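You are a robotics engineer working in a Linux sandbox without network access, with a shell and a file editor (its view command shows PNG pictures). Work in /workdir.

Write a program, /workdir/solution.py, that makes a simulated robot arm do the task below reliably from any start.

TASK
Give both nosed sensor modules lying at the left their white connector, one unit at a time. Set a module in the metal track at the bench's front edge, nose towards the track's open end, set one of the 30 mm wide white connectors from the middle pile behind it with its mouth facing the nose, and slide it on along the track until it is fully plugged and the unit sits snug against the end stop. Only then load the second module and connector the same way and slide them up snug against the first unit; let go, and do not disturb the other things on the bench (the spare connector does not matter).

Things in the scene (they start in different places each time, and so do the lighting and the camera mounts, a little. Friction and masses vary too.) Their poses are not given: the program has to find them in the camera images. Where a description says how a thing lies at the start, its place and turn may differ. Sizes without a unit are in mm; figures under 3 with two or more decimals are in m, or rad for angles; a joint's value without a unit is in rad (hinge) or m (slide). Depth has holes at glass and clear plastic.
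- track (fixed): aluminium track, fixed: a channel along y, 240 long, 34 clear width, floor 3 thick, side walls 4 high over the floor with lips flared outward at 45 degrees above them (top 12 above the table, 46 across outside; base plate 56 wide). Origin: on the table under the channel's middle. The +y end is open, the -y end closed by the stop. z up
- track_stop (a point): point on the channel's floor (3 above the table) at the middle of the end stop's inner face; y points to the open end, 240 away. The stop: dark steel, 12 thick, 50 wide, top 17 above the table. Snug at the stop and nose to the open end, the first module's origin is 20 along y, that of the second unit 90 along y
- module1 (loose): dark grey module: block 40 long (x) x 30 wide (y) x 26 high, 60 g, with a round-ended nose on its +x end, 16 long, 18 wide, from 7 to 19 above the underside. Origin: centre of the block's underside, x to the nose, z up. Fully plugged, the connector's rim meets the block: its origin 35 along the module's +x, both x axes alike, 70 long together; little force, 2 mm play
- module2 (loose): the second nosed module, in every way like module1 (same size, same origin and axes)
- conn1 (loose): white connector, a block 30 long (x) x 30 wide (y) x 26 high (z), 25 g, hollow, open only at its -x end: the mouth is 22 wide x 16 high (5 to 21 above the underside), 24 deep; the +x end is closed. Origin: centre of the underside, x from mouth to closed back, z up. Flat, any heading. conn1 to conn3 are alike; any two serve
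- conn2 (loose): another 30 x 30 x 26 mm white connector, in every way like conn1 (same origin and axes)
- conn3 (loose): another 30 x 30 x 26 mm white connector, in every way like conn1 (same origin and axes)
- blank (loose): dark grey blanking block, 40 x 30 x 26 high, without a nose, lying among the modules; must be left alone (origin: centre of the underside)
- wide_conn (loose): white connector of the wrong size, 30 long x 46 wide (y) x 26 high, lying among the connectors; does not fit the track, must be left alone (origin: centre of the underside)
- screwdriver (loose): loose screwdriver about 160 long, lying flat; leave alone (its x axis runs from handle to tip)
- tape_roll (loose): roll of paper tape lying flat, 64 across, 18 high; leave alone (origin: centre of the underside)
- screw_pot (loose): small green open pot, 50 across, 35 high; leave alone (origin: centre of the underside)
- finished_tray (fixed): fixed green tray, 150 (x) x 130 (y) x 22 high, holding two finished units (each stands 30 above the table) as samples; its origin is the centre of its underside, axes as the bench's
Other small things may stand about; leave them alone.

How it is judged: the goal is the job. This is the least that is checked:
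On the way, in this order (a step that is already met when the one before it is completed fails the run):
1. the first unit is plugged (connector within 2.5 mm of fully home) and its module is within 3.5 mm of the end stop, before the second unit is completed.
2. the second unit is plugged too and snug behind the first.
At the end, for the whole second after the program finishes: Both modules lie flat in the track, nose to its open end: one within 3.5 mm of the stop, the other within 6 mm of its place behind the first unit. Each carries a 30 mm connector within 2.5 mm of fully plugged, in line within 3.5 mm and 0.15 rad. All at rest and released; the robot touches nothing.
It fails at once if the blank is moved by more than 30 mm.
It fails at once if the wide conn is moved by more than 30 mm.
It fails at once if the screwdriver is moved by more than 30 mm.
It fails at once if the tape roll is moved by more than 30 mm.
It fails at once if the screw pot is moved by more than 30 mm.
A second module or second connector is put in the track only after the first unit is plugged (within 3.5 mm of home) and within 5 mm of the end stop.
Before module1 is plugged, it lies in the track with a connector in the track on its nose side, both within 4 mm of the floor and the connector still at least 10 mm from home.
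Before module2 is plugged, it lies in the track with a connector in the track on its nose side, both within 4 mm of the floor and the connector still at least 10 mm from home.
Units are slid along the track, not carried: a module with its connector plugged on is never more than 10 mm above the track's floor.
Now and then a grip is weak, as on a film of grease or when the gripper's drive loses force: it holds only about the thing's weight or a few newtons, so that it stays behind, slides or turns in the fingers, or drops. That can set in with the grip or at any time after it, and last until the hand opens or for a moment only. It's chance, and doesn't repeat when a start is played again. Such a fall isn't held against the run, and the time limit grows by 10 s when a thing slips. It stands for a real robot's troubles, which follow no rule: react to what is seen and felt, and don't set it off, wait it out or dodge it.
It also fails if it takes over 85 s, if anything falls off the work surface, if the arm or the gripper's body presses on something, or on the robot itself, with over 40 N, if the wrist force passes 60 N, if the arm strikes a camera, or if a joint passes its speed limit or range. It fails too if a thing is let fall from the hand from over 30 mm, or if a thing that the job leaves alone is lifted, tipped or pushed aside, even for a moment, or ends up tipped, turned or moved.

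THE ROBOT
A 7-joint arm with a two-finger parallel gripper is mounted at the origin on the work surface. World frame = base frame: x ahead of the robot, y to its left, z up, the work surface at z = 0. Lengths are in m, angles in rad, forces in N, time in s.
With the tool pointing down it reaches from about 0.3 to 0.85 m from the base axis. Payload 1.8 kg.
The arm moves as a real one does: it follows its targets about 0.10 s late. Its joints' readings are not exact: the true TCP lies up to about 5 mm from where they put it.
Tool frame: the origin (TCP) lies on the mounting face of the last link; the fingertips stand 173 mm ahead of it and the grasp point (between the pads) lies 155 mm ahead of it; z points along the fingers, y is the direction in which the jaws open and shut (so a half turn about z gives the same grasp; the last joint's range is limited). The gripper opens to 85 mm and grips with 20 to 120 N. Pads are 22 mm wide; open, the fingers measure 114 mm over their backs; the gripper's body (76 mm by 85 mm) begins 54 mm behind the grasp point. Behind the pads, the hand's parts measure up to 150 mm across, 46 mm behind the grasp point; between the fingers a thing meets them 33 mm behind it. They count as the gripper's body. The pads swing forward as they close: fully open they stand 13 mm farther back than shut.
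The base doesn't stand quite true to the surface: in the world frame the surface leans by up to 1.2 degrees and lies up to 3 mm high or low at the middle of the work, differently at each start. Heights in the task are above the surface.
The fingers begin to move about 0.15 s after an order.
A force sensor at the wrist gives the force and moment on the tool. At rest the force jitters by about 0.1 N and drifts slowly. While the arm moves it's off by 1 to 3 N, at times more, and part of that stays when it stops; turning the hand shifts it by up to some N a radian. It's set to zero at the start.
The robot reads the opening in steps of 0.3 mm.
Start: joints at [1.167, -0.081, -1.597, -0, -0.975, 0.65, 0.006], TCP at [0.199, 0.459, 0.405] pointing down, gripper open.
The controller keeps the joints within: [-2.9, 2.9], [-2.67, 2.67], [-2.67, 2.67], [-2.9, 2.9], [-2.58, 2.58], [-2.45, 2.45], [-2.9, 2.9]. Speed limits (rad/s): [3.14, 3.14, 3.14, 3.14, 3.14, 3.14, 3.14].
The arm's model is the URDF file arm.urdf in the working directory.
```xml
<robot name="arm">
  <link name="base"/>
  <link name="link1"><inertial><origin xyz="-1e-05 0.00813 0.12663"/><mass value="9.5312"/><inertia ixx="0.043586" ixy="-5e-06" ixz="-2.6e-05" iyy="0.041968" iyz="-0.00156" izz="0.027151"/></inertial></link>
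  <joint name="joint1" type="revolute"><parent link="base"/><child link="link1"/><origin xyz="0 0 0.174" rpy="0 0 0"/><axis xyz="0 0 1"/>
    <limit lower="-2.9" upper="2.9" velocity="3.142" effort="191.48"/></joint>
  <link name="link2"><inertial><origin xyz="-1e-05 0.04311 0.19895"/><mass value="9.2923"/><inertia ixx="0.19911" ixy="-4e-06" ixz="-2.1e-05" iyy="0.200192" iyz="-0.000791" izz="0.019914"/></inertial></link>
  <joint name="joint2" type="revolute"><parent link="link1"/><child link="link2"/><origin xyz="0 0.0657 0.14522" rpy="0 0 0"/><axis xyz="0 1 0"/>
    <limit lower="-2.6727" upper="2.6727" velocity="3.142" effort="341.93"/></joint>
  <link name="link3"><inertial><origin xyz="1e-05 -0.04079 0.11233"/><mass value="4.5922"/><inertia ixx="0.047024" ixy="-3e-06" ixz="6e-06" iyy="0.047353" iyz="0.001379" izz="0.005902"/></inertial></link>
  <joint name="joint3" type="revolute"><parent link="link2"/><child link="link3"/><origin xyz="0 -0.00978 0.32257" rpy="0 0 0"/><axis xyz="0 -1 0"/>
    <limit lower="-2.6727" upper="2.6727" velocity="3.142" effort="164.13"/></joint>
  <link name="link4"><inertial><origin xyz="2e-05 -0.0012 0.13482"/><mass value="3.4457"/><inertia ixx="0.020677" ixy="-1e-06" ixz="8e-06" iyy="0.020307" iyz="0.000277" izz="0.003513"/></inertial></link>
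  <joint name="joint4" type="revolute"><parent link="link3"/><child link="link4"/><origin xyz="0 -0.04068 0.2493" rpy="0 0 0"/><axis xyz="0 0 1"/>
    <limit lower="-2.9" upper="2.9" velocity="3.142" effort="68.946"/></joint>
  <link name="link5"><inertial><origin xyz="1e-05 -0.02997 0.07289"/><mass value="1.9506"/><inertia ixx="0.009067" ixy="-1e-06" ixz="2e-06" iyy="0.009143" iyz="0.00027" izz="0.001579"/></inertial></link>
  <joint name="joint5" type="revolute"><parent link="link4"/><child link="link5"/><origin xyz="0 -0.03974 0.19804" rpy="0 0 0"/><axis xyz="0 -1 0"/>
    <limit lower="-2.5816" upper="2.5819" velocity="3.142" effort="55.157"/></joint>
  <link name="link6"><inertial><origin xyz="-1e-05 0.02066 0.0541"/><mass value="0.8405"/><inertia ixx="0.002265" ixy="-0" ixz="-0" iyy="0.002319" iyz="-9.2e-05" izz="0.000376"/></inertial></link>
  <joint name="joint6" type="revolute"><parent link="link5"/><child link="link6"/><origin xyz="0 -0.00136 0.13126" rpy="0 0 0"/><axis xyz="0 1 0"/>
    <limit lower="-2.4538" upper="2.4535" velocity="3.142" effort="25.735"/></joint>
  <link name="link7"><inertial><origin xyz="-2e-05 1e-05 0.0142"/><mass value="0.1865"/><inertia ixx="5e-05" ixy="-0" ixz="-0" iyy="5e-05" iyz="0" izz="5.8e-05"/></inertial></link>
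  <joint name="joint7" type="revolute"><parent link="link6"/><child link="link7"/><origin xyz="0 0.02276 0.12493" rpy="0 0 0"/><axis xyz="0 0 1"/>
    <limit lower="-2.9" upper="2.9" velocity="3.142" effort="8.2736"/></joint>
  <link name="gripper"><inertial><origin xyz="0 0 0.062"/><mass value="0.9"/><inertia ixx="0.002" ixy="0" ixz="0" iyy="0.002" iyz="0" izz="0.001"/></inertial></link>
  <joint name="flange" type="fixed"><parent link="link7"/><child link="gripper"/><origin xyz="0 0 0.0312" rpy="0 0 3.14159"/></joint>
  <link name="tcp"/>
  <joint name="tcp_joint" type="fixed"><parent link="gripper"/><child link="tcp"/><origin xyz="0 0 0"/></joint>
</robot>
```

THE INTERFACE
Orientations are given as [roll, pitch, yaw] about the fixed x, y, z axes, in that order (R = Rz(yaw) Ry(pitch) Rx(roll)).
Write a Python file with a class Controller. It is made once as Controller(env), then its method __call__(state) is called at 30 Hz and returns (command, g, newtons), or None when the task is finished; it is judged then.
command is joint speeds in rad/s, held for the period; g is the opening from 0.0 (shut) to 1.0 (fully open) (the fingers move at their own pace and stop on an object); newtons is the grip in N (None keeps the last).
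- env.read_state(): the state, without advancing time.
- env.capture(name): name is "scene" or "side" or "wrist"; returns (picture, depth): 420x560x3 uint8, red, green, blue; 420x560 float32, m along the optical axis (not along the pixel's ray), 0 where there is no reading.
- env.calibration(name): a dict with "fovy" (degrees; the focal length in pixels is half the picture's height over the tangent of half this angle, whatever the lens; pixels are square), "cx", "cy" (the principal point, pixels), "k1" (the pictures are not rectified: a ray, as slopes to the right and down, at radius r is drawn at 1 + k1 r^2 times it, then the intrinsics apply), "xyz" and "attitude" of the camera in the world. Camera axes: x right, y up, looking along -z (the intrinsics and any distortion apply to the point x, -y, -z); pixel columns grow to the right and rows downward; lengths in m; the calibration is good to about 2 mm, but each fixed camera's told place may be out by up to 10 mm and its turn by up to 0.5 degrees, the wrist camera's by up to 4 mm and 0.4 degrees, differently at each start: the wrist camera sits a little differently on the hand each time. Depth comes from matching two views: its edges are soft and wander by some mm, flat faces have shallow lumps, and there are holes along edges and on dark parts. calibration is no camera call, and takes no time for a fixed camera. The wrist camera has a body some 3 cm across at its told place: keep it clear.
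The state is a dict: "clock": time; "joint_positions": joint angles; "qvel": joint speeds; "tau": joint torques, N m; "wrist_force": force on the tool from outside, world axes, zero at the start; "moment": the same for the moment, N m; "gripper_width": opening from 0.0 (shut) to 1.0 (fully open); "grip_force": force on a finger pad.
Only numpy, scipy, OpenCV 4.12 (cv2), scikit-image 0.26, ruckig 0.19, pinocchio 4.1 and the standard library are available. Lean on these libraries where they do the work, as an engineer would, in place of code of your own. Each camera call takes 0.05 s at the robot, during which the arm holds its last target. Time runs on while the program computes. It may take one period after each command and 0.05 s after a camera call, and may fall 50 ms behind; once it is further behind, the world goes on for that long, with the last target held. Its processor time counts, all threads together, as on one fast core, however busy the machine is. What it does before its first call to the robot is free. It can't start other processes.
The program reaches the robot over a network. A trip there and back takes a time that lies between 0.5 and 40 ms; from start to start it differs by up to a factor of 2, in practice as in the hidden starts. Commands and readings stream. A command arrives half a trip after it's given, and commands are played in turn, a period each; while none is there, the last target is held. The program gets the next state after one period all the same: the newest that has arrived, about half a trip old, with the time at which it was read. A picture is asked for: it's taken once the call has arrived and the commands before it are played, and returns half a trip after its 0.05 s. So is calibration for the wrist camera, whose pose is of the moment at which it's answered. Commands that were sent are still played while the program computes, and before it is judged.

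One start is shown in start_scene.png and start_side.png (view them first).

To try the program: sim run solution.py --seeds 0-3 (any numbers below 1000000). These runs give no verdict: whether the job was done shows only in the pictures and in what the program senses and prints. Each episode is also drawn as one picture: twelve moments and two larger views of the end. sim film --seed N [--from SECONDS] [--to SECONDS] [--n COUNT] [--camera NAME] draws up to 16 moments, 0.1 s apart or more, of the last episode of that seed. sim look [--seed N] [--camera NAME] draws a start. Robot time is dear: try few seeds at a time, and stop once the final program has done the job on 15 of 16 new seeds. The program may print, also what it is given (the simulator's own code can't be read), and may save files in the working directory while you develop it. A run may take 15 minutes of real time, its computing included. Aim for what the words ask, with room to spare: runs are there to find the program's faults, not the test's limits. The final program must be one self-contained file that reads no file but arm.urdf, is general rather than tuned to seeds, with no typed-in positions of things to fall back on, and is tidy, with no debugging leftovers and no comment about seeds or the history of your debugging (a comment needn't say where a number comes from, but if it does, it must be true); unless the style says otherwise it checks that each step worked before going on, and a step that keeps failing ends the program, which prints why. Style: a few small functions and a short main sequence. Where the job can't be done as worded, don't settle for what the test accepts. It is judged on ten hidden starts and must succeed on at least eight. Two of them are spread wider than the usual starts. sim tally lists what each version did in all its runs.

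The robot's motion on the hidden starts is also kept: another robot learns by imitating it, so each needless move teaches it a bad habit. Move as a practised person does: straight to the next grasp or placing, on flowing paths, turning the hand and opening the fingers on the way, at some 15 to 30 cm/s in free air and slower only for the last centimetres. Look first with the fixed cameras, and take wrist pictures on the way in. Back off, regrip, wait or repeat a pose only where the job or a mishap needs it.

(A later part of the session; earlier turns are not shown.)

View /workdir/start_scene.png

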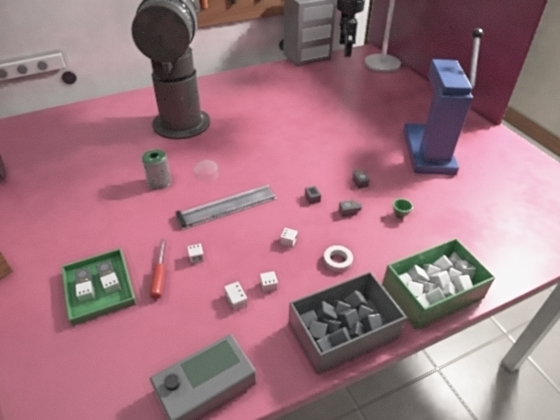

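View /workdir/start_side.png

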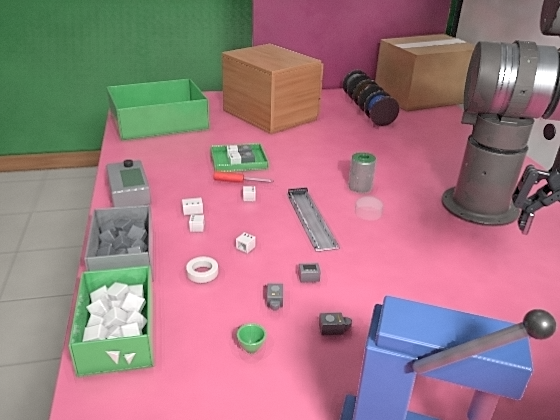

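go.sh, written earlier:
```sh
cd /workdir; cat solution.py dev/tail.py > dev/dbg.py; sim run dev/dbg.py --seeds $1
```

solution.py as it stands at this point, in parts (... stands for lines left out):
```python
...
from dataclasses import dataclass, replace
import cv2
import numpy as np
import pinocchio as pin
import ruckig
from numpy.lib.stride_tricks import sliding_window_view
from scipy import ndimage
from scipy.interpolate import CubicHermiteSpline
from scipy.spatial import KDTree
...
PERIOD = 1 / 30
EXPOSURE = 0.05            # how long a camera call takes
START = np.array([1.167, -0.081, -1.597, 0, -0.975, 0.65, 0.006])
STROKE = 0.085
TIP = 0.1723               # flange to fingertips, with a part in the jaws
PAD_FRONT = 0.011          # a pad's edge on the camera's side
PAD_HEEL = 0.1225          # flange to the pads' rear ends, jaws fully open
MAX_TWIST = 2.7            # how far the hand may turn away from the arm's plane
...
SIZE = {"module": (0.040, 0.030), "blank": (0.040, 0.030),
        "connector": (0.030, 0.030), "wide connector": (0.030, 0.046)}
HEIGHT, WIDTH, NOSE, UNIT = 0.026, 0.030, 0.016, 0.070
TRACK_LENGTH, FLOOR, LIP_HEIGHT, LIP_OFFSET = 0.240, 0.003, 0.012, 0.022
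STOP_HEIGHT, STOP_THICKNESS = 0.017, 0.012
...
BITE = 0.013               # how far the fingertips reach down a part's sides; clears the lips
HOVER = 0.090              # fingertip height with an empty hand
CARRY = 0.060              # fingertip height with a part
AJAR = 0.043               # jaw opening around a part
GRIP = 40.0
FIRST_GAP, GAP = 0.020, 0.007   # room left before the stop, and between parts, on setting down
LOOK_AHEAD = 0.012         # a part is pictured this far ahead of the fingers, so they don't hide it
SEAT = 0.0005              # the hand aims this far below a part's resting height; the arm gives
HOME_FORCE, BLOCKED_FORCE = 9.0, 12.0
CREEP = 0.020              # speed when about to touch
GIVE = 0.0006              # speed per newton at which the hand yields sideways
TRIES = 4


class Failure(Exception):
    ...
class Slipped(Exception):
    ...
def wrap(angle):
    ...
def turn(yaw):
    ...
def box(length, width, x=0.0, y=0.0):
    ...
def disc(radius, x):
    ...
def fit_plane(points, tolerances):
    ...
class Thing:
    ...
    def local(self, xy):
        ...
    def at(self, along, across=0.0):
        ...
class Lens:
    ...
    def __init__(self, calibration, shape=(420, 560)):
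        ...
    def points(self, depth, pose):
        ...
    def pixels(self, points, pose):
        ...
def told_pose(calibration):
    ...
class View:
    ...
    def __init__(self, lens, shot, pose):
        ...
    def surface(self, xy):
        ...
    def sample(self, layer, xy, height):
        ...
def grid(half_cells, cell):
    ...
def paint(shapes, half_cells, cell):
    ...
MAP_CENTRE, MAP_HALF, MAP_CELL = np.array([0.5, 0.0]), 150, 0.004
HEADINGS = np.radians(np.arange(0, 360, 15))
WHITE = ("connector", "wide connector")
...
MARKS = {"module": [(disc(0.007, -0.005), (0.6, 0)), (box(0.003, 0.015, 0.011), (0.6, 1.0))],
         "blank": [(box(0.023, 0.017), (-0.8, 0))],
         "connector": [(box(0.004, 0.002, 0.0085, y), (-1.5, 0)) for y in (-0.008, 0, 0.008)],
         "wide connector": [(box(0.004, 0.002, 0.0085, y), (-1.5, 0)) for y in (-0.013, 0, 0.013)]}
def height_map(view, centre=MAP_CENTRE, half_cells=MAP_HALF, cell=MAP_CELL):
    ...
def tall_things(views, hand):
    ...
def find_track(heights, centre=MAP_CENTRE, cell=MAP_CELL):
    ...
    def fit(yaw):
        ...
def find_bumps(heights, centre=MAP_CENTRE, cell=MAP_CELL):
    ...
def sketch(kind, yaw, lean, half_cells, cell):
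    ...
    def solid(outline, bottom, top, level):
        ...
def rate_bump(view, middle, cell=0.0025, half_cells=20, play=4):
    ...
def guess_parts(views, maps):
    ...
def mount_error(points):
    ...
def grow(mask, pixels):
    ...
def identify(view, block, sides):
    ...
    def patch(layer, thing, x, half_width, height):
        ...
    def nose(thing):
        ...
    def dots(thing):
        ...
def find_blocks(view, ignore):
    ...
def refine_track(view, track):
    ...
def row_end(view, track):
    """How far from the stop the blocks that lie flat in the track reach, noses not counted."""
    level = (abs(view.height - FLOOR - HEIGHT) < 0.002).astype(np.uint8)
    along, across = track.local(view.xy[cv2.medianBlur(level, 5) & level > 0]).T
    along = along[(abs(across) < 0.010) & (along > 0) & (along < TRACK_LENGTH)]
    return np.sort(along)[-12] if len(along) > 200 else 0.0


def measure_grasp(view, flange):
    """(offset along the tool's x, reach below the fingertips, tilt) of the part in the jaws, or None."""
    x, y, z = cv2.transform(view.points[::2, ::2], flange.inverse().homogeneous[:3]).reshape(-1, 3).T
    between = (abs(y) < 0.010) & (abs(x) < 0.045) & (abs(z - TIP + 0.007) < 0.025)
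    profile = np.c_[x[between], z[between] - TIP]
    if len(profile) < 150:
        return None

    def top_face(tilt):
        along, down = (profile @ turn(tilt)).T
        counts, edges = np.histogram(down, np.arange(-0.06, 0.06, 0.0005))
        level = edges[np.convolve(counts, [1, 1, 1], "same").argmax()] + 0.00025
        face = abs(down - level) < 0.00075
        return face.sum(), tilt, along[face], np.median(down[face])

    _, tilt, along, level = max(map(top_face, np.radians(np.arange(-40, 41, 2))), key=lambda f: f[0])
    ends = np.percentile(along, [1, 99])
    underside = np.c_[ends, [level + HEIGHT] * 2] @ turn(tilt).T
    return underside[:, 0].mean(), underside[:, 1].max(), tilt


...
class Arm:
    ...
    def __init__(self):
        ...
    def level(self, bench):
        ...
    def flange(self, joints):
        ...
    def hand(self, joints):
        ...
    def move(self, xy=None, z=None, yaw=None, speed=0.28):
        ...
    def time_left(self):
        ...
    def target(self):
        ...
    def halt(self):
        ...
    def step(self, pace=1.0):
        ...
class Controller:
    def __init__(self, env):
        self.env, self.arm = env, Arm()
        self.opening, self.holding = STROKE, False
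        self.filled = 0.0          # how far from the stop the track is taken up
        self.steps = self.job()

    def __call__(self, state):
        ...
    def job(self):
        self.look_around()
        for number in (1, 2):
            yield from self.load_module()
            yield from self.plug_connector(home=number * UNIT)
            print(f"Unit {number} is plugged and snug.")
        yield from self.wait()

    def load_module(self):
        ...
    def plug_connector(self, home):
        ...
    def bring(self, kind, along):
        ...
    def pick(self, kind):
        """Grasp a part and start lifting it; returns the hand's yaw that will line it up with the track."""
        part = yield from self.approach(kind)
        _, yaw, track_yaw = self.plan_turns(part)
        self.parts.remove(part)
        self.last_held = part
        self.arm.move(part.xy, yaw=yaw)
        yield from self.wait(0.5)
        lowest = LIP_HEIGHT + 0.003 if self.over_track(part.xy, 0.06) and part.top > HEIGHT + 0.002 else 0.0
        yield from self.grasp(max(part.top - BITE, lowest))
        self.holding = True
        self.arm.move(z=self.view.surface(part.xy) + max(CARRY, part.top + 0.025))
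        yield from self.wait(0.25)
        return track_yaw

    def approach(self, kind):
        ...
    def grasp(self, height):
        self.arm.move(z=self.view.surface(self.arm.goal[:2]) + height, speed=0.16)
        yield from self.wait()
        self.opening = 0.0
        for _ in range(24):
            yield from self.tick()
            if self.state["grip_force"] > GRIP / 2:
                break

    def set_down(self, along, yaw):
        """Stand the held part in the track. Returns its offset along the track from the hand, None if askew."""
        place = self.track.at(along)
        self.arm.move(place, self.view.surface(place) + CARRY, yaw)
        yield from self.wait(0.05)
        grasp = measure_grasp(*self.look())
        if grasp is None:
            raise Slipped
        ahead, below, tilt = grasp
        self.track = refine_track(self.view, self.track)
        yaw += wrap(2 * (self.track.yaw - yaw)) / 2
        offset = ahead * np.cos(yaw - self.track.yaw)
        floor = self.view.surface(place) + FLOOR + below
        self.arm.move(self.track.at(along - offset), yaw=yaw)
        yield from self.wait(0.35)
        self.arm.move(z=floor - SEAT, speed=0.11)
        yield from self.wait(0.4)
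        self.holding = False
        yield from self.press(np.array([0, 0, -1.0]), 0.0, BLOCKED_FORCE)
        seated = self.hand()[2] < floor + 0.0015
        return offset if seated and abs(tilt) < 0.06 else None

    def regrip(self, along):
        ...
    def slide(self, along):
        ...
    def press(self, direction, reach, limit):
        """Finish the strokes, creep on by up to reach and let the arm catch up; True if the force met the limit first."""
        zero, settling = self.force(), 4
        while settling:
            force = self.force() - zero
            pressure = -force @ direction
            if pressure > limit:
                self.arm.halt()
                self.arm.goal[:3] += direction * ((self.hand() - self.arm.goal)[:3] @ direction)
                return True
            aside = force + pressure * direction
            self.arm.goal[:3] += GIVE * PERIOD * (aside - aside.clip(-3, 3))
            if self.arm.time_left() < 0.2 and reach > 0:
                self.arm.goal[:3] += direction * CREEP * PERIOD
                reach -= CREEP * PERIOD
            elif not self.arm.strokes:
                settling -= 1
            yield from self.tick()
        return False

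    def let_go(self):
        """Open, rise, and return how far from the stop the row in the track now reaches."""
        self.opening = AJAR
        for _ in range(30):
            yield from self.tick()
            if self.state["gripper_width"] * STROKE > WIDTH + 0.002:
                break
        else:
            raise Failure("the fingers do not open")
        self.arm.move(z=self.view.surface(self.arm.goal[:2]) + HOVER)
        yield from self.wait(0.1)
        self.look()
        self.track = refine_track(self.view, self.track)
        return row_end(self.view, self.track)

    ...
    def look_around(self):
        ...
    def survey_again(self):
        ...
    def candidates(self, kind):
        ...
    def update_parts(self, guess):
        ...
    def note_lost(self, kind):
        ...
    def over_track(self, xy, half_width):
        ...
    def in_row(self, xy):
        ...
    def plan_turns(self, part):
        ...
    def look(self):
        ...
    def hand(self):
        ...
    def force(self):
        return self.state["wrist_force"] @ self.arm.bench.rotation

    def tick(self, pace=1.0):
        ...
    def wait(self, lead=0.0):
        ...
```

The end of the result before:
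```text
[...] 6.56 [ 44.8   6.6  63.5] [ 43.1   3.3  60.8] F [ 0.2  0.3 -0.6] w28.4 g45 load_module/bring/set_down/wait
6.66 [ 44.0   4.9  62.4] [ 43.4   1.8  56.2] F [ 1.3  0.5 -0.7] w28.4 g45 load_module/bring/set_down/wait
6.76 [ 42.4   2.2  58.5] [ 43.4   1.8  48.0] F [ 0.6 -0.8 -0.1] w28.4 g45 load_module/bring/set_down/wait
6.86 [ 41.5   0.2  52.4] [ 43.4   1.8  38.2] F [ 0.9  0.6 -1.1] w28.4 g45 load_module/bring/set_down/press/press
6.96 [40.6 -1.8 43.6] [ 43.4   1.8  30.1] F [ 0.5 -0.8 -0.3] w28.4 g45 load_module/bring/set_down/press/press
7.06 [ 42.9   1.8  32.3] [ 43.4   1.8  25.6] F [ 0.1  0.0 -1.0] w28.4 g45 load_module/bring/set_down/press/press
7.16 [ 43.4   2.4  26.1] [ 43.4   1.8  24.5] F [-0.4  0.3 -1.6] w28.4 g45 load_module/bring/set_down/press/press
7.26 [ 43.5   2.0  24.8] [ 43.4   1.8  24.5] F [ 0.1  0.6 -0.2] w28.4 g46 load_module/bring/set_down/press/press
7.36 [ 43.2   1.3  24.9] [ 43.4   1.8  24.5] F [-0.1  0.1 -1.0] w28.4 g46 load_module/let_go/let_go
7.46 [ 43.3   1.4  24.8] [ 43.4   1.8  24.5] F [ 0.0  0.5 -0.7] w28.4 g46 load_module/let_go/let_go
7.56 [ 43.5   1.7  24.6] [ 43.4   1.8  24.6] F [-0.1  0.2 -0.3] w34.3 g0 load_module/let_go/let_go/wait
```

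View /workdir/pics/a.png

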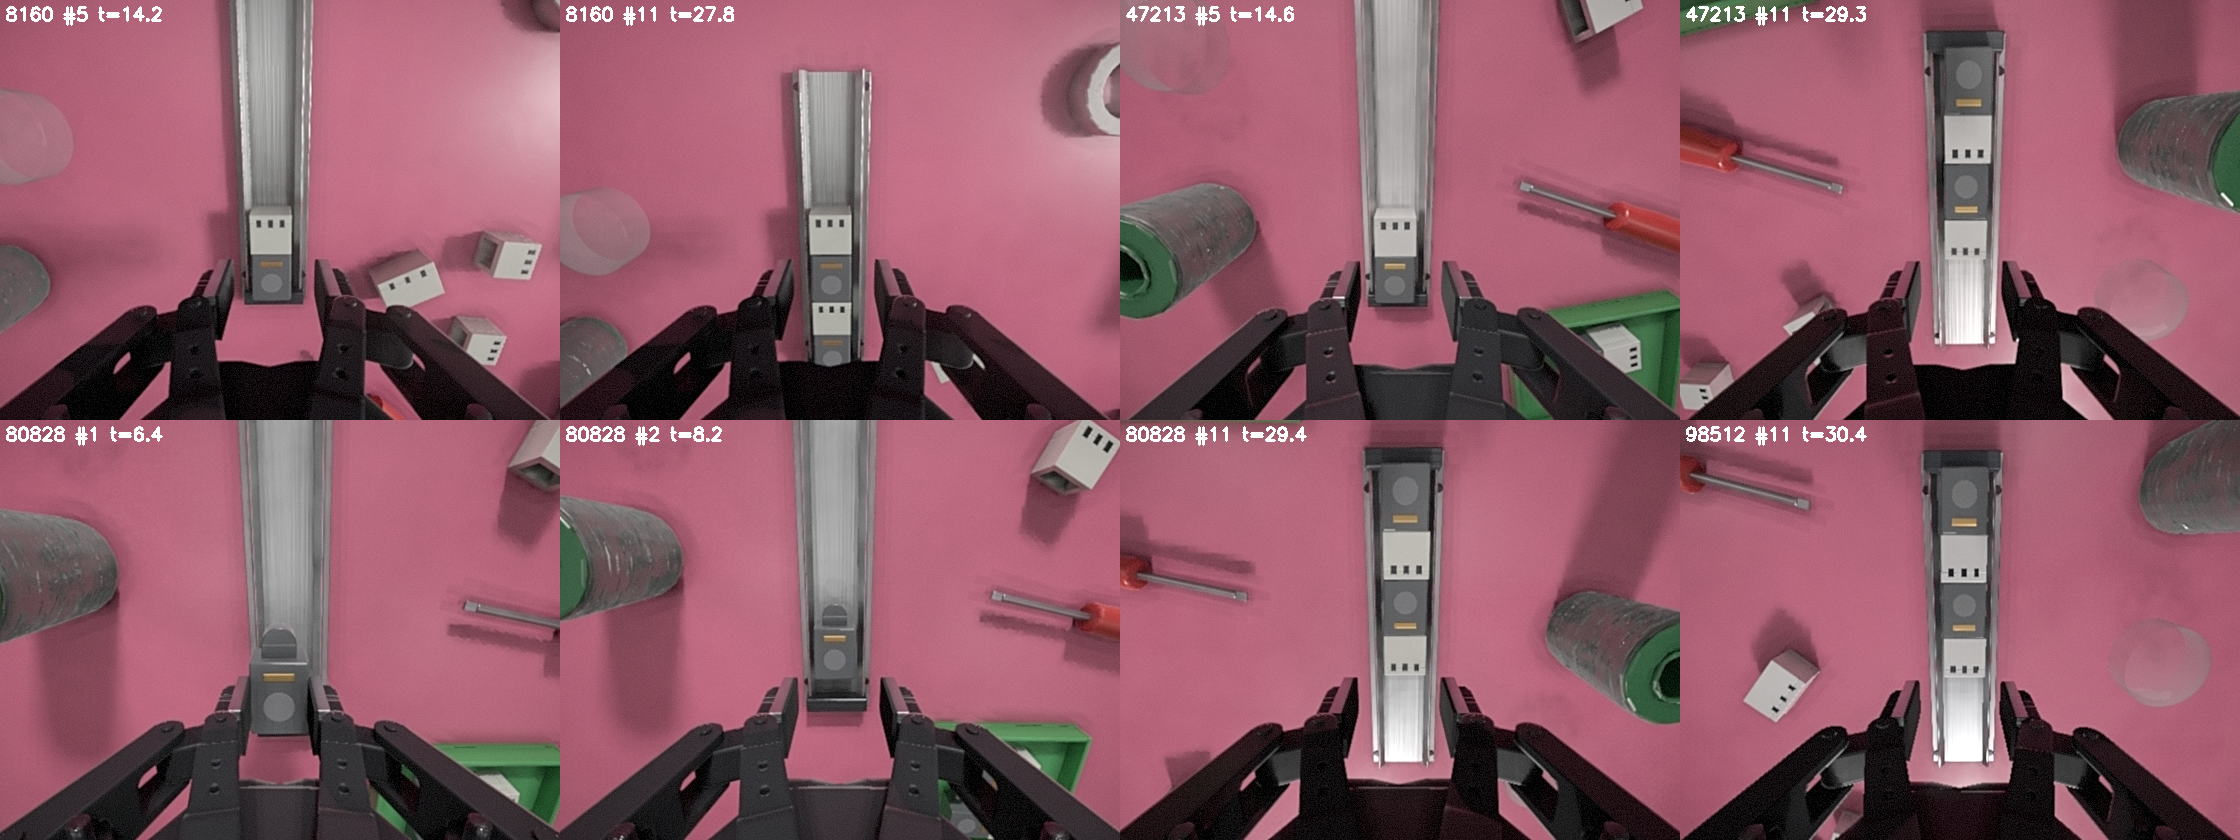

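```bash
cd /workdir; python - <<'E'
s=open('solution.py').read()
def rep(a,b,new):
    global s
    i=s.index(a); j=s.index(b,i) if b else len(s); s=s[:i]+new+s[j:]
s=s.replace("self.opening, self.holding = STROKE, False","self.opening, self.holding = AJAR, False")
s=s.replace("SEAT = 0.0005              # the hand aims this far below a part's resting height; the arm gives\n","").replace("floor - SEAT","floor")
s=s.replace("        self.holding = False\n        yield from self.press","        self.holding, self.zero = False, self.state[\"wrist_force\"]\n        yield from self.press")
s=s.replace("zero, settling = self.force(), 4","settling = 4").replace("self.force() - zero","self.force()")
s=s.replace('''return self.state["wrist_force"] @ self.arm.bench.rotation''','''return (self.state["wrist_force"] - self.zero) @ self.arm.bench.rotation''')
s=s.replace("        self.filled = 0.0 ","        self.zero = np.zeros(3)    # the wrist force last felt in free air\n        self.filled = 0.0 ")
s=s.replace('''        yield from self.wait()
        self.opening = 0.0
''','''        yield from self.wait()
        self.opening, self.zero = 0.0, self.state["wrist_force"]
''')
rep("    along = along[(abs(across) < 0.010)","def measure_grasp",'''    strips = [along[(abs(across - y) < 0.002) & (along > 0) & (along < TRACK_LENGTH)] for y in np.linspace(-0.008, 0.008, 5)]
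    return np.median([np.sort(strip)[-3] if len(strip) > 30 else 0.0 for strip in strips])


''')
s=s.replace("part.top + 0.025))","part.top + 0.025), speed=0.2)")
s=s.replace('''+ HOVER)
        yield from self.wait(0.1)''','''+ HOVER, speed=0.2)
        yield from self.wait(0.1)''')
open('solution.py','w').write(s)
E
cat > dev/t5.py <<'E'
import sys,glob,pickle; sys.path.insert(0,'.')
from solution import *
def views(k):
    d=pickle.load(open(k,'rb')); L=Lens(d['cal'])
    return d,[(View(L,(v[1],np.nan_to_num(v[2])),pin.SE3(v[3])),pin.SE3(v[4]),Thing('track',*v[5])) for v in d['V']]
if __name__=='__main__':
  for k in sorted(glob.glob('data/r*.pkl')):
    d,V=views(k); out=[]
    if len(V)==12: out=[round(row_end(V[i][0],V[i][2])*1e3,1) for i in(5,11)]
    # sideways error while the fingertips are beside a part
    dev={}
    for t,h,g,f,w,gf,n in d['L']:
        if w>35 and h[2]-V[-1][0].surface(h[:2])<.030:
            e=(h-g)[:2]@turn(h[3]); key='go' if 'let_go' in n else 'grasp'
            dev[key]=max(dev.get(key,0),round(abs(e[1])*1e3,1))
    print(k,out,dev,'Fz',max(l[3][2] for l in d['L']).round(1))
E
python dev/t5.py; bash dev/go.sh 4-9 | grep -v '^        track'
```

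```text
data/r47213.pkl [np.float64(69.3), np.float64(139.4)] {'grasp': np.float64(2.1), 'go': np.float64(7.1)} Fz 26.9
data/r80828.pkl [np.float64(69.3), np.float64(138.9)] {'grasp': np.float64(1.6), 'go': np.float64(6.5)} Fz 21.3
data/r8160.pkl [np.float64(70.1), np.float64(142.4)] {'grasp': np.float64(1.5), 'go': np.float64(7.0)} Fz 25.3
data/r98512.pkl [np.float64(69.0), np.float64(138.7)] {'grasp': np.float64(1.5), 'go': np.float64(7.2)} Fz 24.0
seed 4: ran (31.31 s, 0.57 s of it while the program computed)
  peaks (forces smoothed over 0.04 s; joint_speed as a share of its limit): {'wrist_N': 15.14, 'joint_speed': 0.66}
  printed:
    [2.19] look module doubt 0.48 off [9.78 1.84] -3.38 top 25.98
        grasp [ 0.4 13.9  0. ]
    [6.66] press False past -0.31 lat -0.32
    [7.56] row 58.79 hand 39.55 cam 1
    [8.54] look connector doubt 0.1 off [ 1.23 -0.68] -6.49 top 25.99
        grasp [ 0.5 13.9  0. ]
    [12.78] press False past -0.18 lat -0.09
    [13.91] press True past 4.16 lat 1.03
    [14.81] row 68.36 hand 53.34 cam -1
    Unit 1 is plugged and snug.
    [17.16] look module doubt 0.26 off [0.58 1.35] -5.17 top 25.96
        grasp [ 0.7 13.7  0. ]
    [21.93] press False past -0.29 lat -0.32
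    [22.83] row 116.22 hand 97.7 cam -1
    [24.05] look connector doubt 0.0 off [1.76 1.88] -2.26 top 25.88
        grasp [ 1.  13.8  0. ]
    [28.12] press False past -0.01 lat 0.25
    [28.95] press True past 1.76 lat -0.67
    [29.85] row 140.05 hand 124.29 cam 1
    Unit 2 is plugged and snug.
    id 89411
seed 5: ran (28.94 s, 0.8 s of it while the program computed)
  peaks (forces smoothed over 0.04 s; joint_speed as a share of its limit): {'wrist_N': 13.05, 'joint_speed': 0.61}
  printed:
    [2.59] look module doubt 0.14 off [ 0.63 10.31] 2.38 top 26.13
        grasp [ 0.2 13.3  0. ]
    [6.72] press False past -0.43 lat -0.31
    [7.62] row 58.96 hand 39.29 cam 1
    [8.57] look connector doubt 0.1 off [ 6.8  -3.75] -3.42 top 26.01
        grasp [-0.9 13.4  0. ]
    [12.07] press False past -0.3 lat -0.15
    [13.18] press True past 2.98 lat -0.67
    [14.07] row 69.64 hand 54.95 cam 1
    Unit 1 is plugged and snug.
    [15.93] look module doubt 0.0 off [0.54 1.01] -1.41 top 26.15
        grasp [ 0.3 13.2  0. ]
    [20.27] press False past -0.41 lat -0.35
    [21.17] row 116.27 hand 96.71 cam 1
    [22.18] look connector doubt 0.0 off [-0.24  0.95] 2.21 top 26.17
        grasp [ 0.  13.3  0. ]
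    [25.68] press False past -0.34 lat -0.36
    [26.58] press True past 2.1 lat -1.13
    [27.48] row 139.77 hand 124.86 cam 1
    Unit 2 is plugged and snug.
    id 29623
seed 6: ran (31.57 s, 0.67 s of it while the program computed)
  peaks (forces smoothed over 0.04 s; joint_speed as a share of its limit): {'wrist_N': 13.13, 'joint_speed': 0.54}
  printed:
    [2.78] look module doubt 0.35 off [2.57 2.45] 3.37 top 25.86
        grasp [ 0.8 13.3  0. ]
    [7.33] press False past -0.21 lat -0.1
    [8.22] row 56.96 hand 39.34 cam 1
    [9.24] look connector doubt 0.11 off [0.04 2.19] -7.61 top 25.99
        grasp [ 0.1 13.7  0. ]
    [13.54] press False past -0.08 lat 0.06
    [14.61] press True past 3.29 lat 1.41
    [15.51] row 69.1 hand 53.83 cam -1
    Unit 1 is plugged and snug.
    [17.62] look module doubt 0.0 off [0.48 2.15] -0.14 top 26.12
        grasp [ 0.3 13.6  0. ]
    [22.19] press False past -0.0 lat 0.22
    [23.09] row 116.51 hand 96.95 cam -1
    [24.41] look connector doubt 0.0 off [ 1.32 -0.88] 1.44 top 25.87
        grasp [ 0.5 13.1  0. ]
    [28.25] press False past 0.01 lat 0.15
    [29.22] press True past 4.05 lat 2.02
    [30.12] row 139.58 hand 123.42 cam -1
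    Unit 2 is plugged and snug.
    id 77716
seed 7: ran (30.29 s, 0.72 s of it while the program computed)
  peaks (forces smoothed over 0.04 s; joint_speed as a share of its limit): {'wrist_N': 12.76, 'joint_speed': 0.62}
  printed:
    [3.01] look module doubt 0.22 off [ 6.23 -3.16] -3.07 top 26.05
        grasp [ 0.1 13.2  0. ]
    [7.14] press False past -0.24 lat -0.19
    [8.04] row 63.05 hand 39.91 cam 1
    [9.19] look connector doubt 0.1 off [2.35 1.13] 3.6 top 25.9
        grasp [ 0.5 13.2  0. ]
    [12.93] press False past 0.02 lat 0.13
    [14.03] press True past 1.94 lat -0.42
    [14.93] row 69.94 hand 54.58 cam 1
    Unit 1 is plugged and snug.
    [16.74] look module doubt 0.51 off [-1.29  0.65] 16.18 top 26.12
        grasp [ 0.7 13.7  0. ]
    [21.12] press False past -0.22 lat -0.07
    [22.02] row 116.04 hand 96.25 cam 1
    [23.20] look connector doubt 0.0 off [0.59 1.17] -0.24 top 26.14
        grasp [ 0.9 13.4  0. ]
    [27.00] press False past -0.36 lat -0.42
    [27.93] press True past 1.13 lat -0.96
    [28.83] row 140.46 hand 124.96 cam 1
    Unit 2 is plugged and snug.
    id 8377
seed 8: ran (33.94 s, 0.42 s of it while the program computed)
  peaks (forces smoothed over 0.04 s; joint_speed as a share of its limit): {'wrist_N': 17.42, 'joint_speed': 0.64}
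  printed:
    [2.74] look module doubt 0.24 off [-4.82  4.77] 9.52 top 25.9
        grasp [ 0.1 13.2  0. ]
    [6.65] press True past -3.88 lat 1.26
    [7.55] row 61.87 hand 40.28 cam 1
    [8.90] look connector doubt 0.1 off [-1.03 -0.71] 0.78 top 26.05
        grasp [-0.8 12.8  0. ]
    [12.90] press False past -0.06 lat -0.08
    [14.30] press True past 8.27 lat 0.84
    [15.20] row 75.95 hand 49.57 cam 1
    The connector lies 6 mm from home; taking it again.
    [16.98] press True past 1.83 lat 0.22
    [17.88] row 69.93 hand 55.17 cam 1
    Unit 1 is plugged and snug.
    [19.63] look module doubt 0.0 off [-1.45  1.82] 0.89 top 26.12
        grasp [-0.4 13.2  0. ]
    [23.90] press False past -0.14 lat -0.21
    [24.80] row 116.79 hand 97.66 cam 1
    [26.45] look connector doubt 0.1 off [-0.09 -0.76] 1.81 top 25.97
        grasp [-0.1 13.3  0. ]
    [30.69] press False past -0.17 lat -0.18
    [31.59] press True past 1.96 lat 1.29
    [32.49] row 140.27 hand 125.12 cam 1
    Unit 2 is plugged and snug.
    id 50493
seed 9: ran (31.51 s, 0.43 s of it while the program computed)
  peaks (forces smoothed over 0.04 s; joint_speed as a share of its limit): {'wrist_N': 15.25, 'joint_speed': 0.56}
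  printed:
    [2.19] look module doubt 0.14 off [6.26 0.61] 9.93 top 25.93
        grasp [-0.2 13.6  0. ]
    [6.53] press False past -0.38 lat -0.27
    [7.42] row 62.58 hand 39.87 cam 1
    [8.88] look connector doubt 0.1 off [ 3.65 -2.41] 8.82 top 26.02
        grasp [-0.2 14.1  0. ]
    [12.82] press False past 0.03 lat 0.21
    [13.95] press True past 2.55 lat 1.9
    [14.85] row 69.34 hand 54.67 cam 1
    Unit 1 is plugged and snug.
    [16.80] look module doubt 0.26 off [ 1.3  -2.58] 3.26 top 26.09
        grasp [-0.1 13.3  0. ]
    [21.27] press False past -0.02 lat 0.15
    [22.17] row 116.55 hand 97.24 cam 1
    [23.42] look connector doubt 0.0 off [-0.41 -0.94] -0.73 top 26.01
        grasp [-0.9 13.8  2. ]
    [28.23] press False past 0.01 lat 0.14
    [29.16] press True past 3.3 lat 1.69
    [30.06] row 138.0 hand 122.79 cam -1
    Unit 2 is plugged and snug.
    id 93572
seed 4 drawn, picture: /workdir/pics/film_30_4.png
seed 5 drawn, picture: /workdir/pics/film_30_5.png
seed 6 drawn, picture: /workdir/pics/film_30_6.png
seed 7 drawn, picture: /workdir/pics/film_30_7.png
seed 8 drawn, picture: /workdir/pics/film_30_8.png
seed 9 drawn, picture: /workdir/pics/film_30_9.png
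6 run
```

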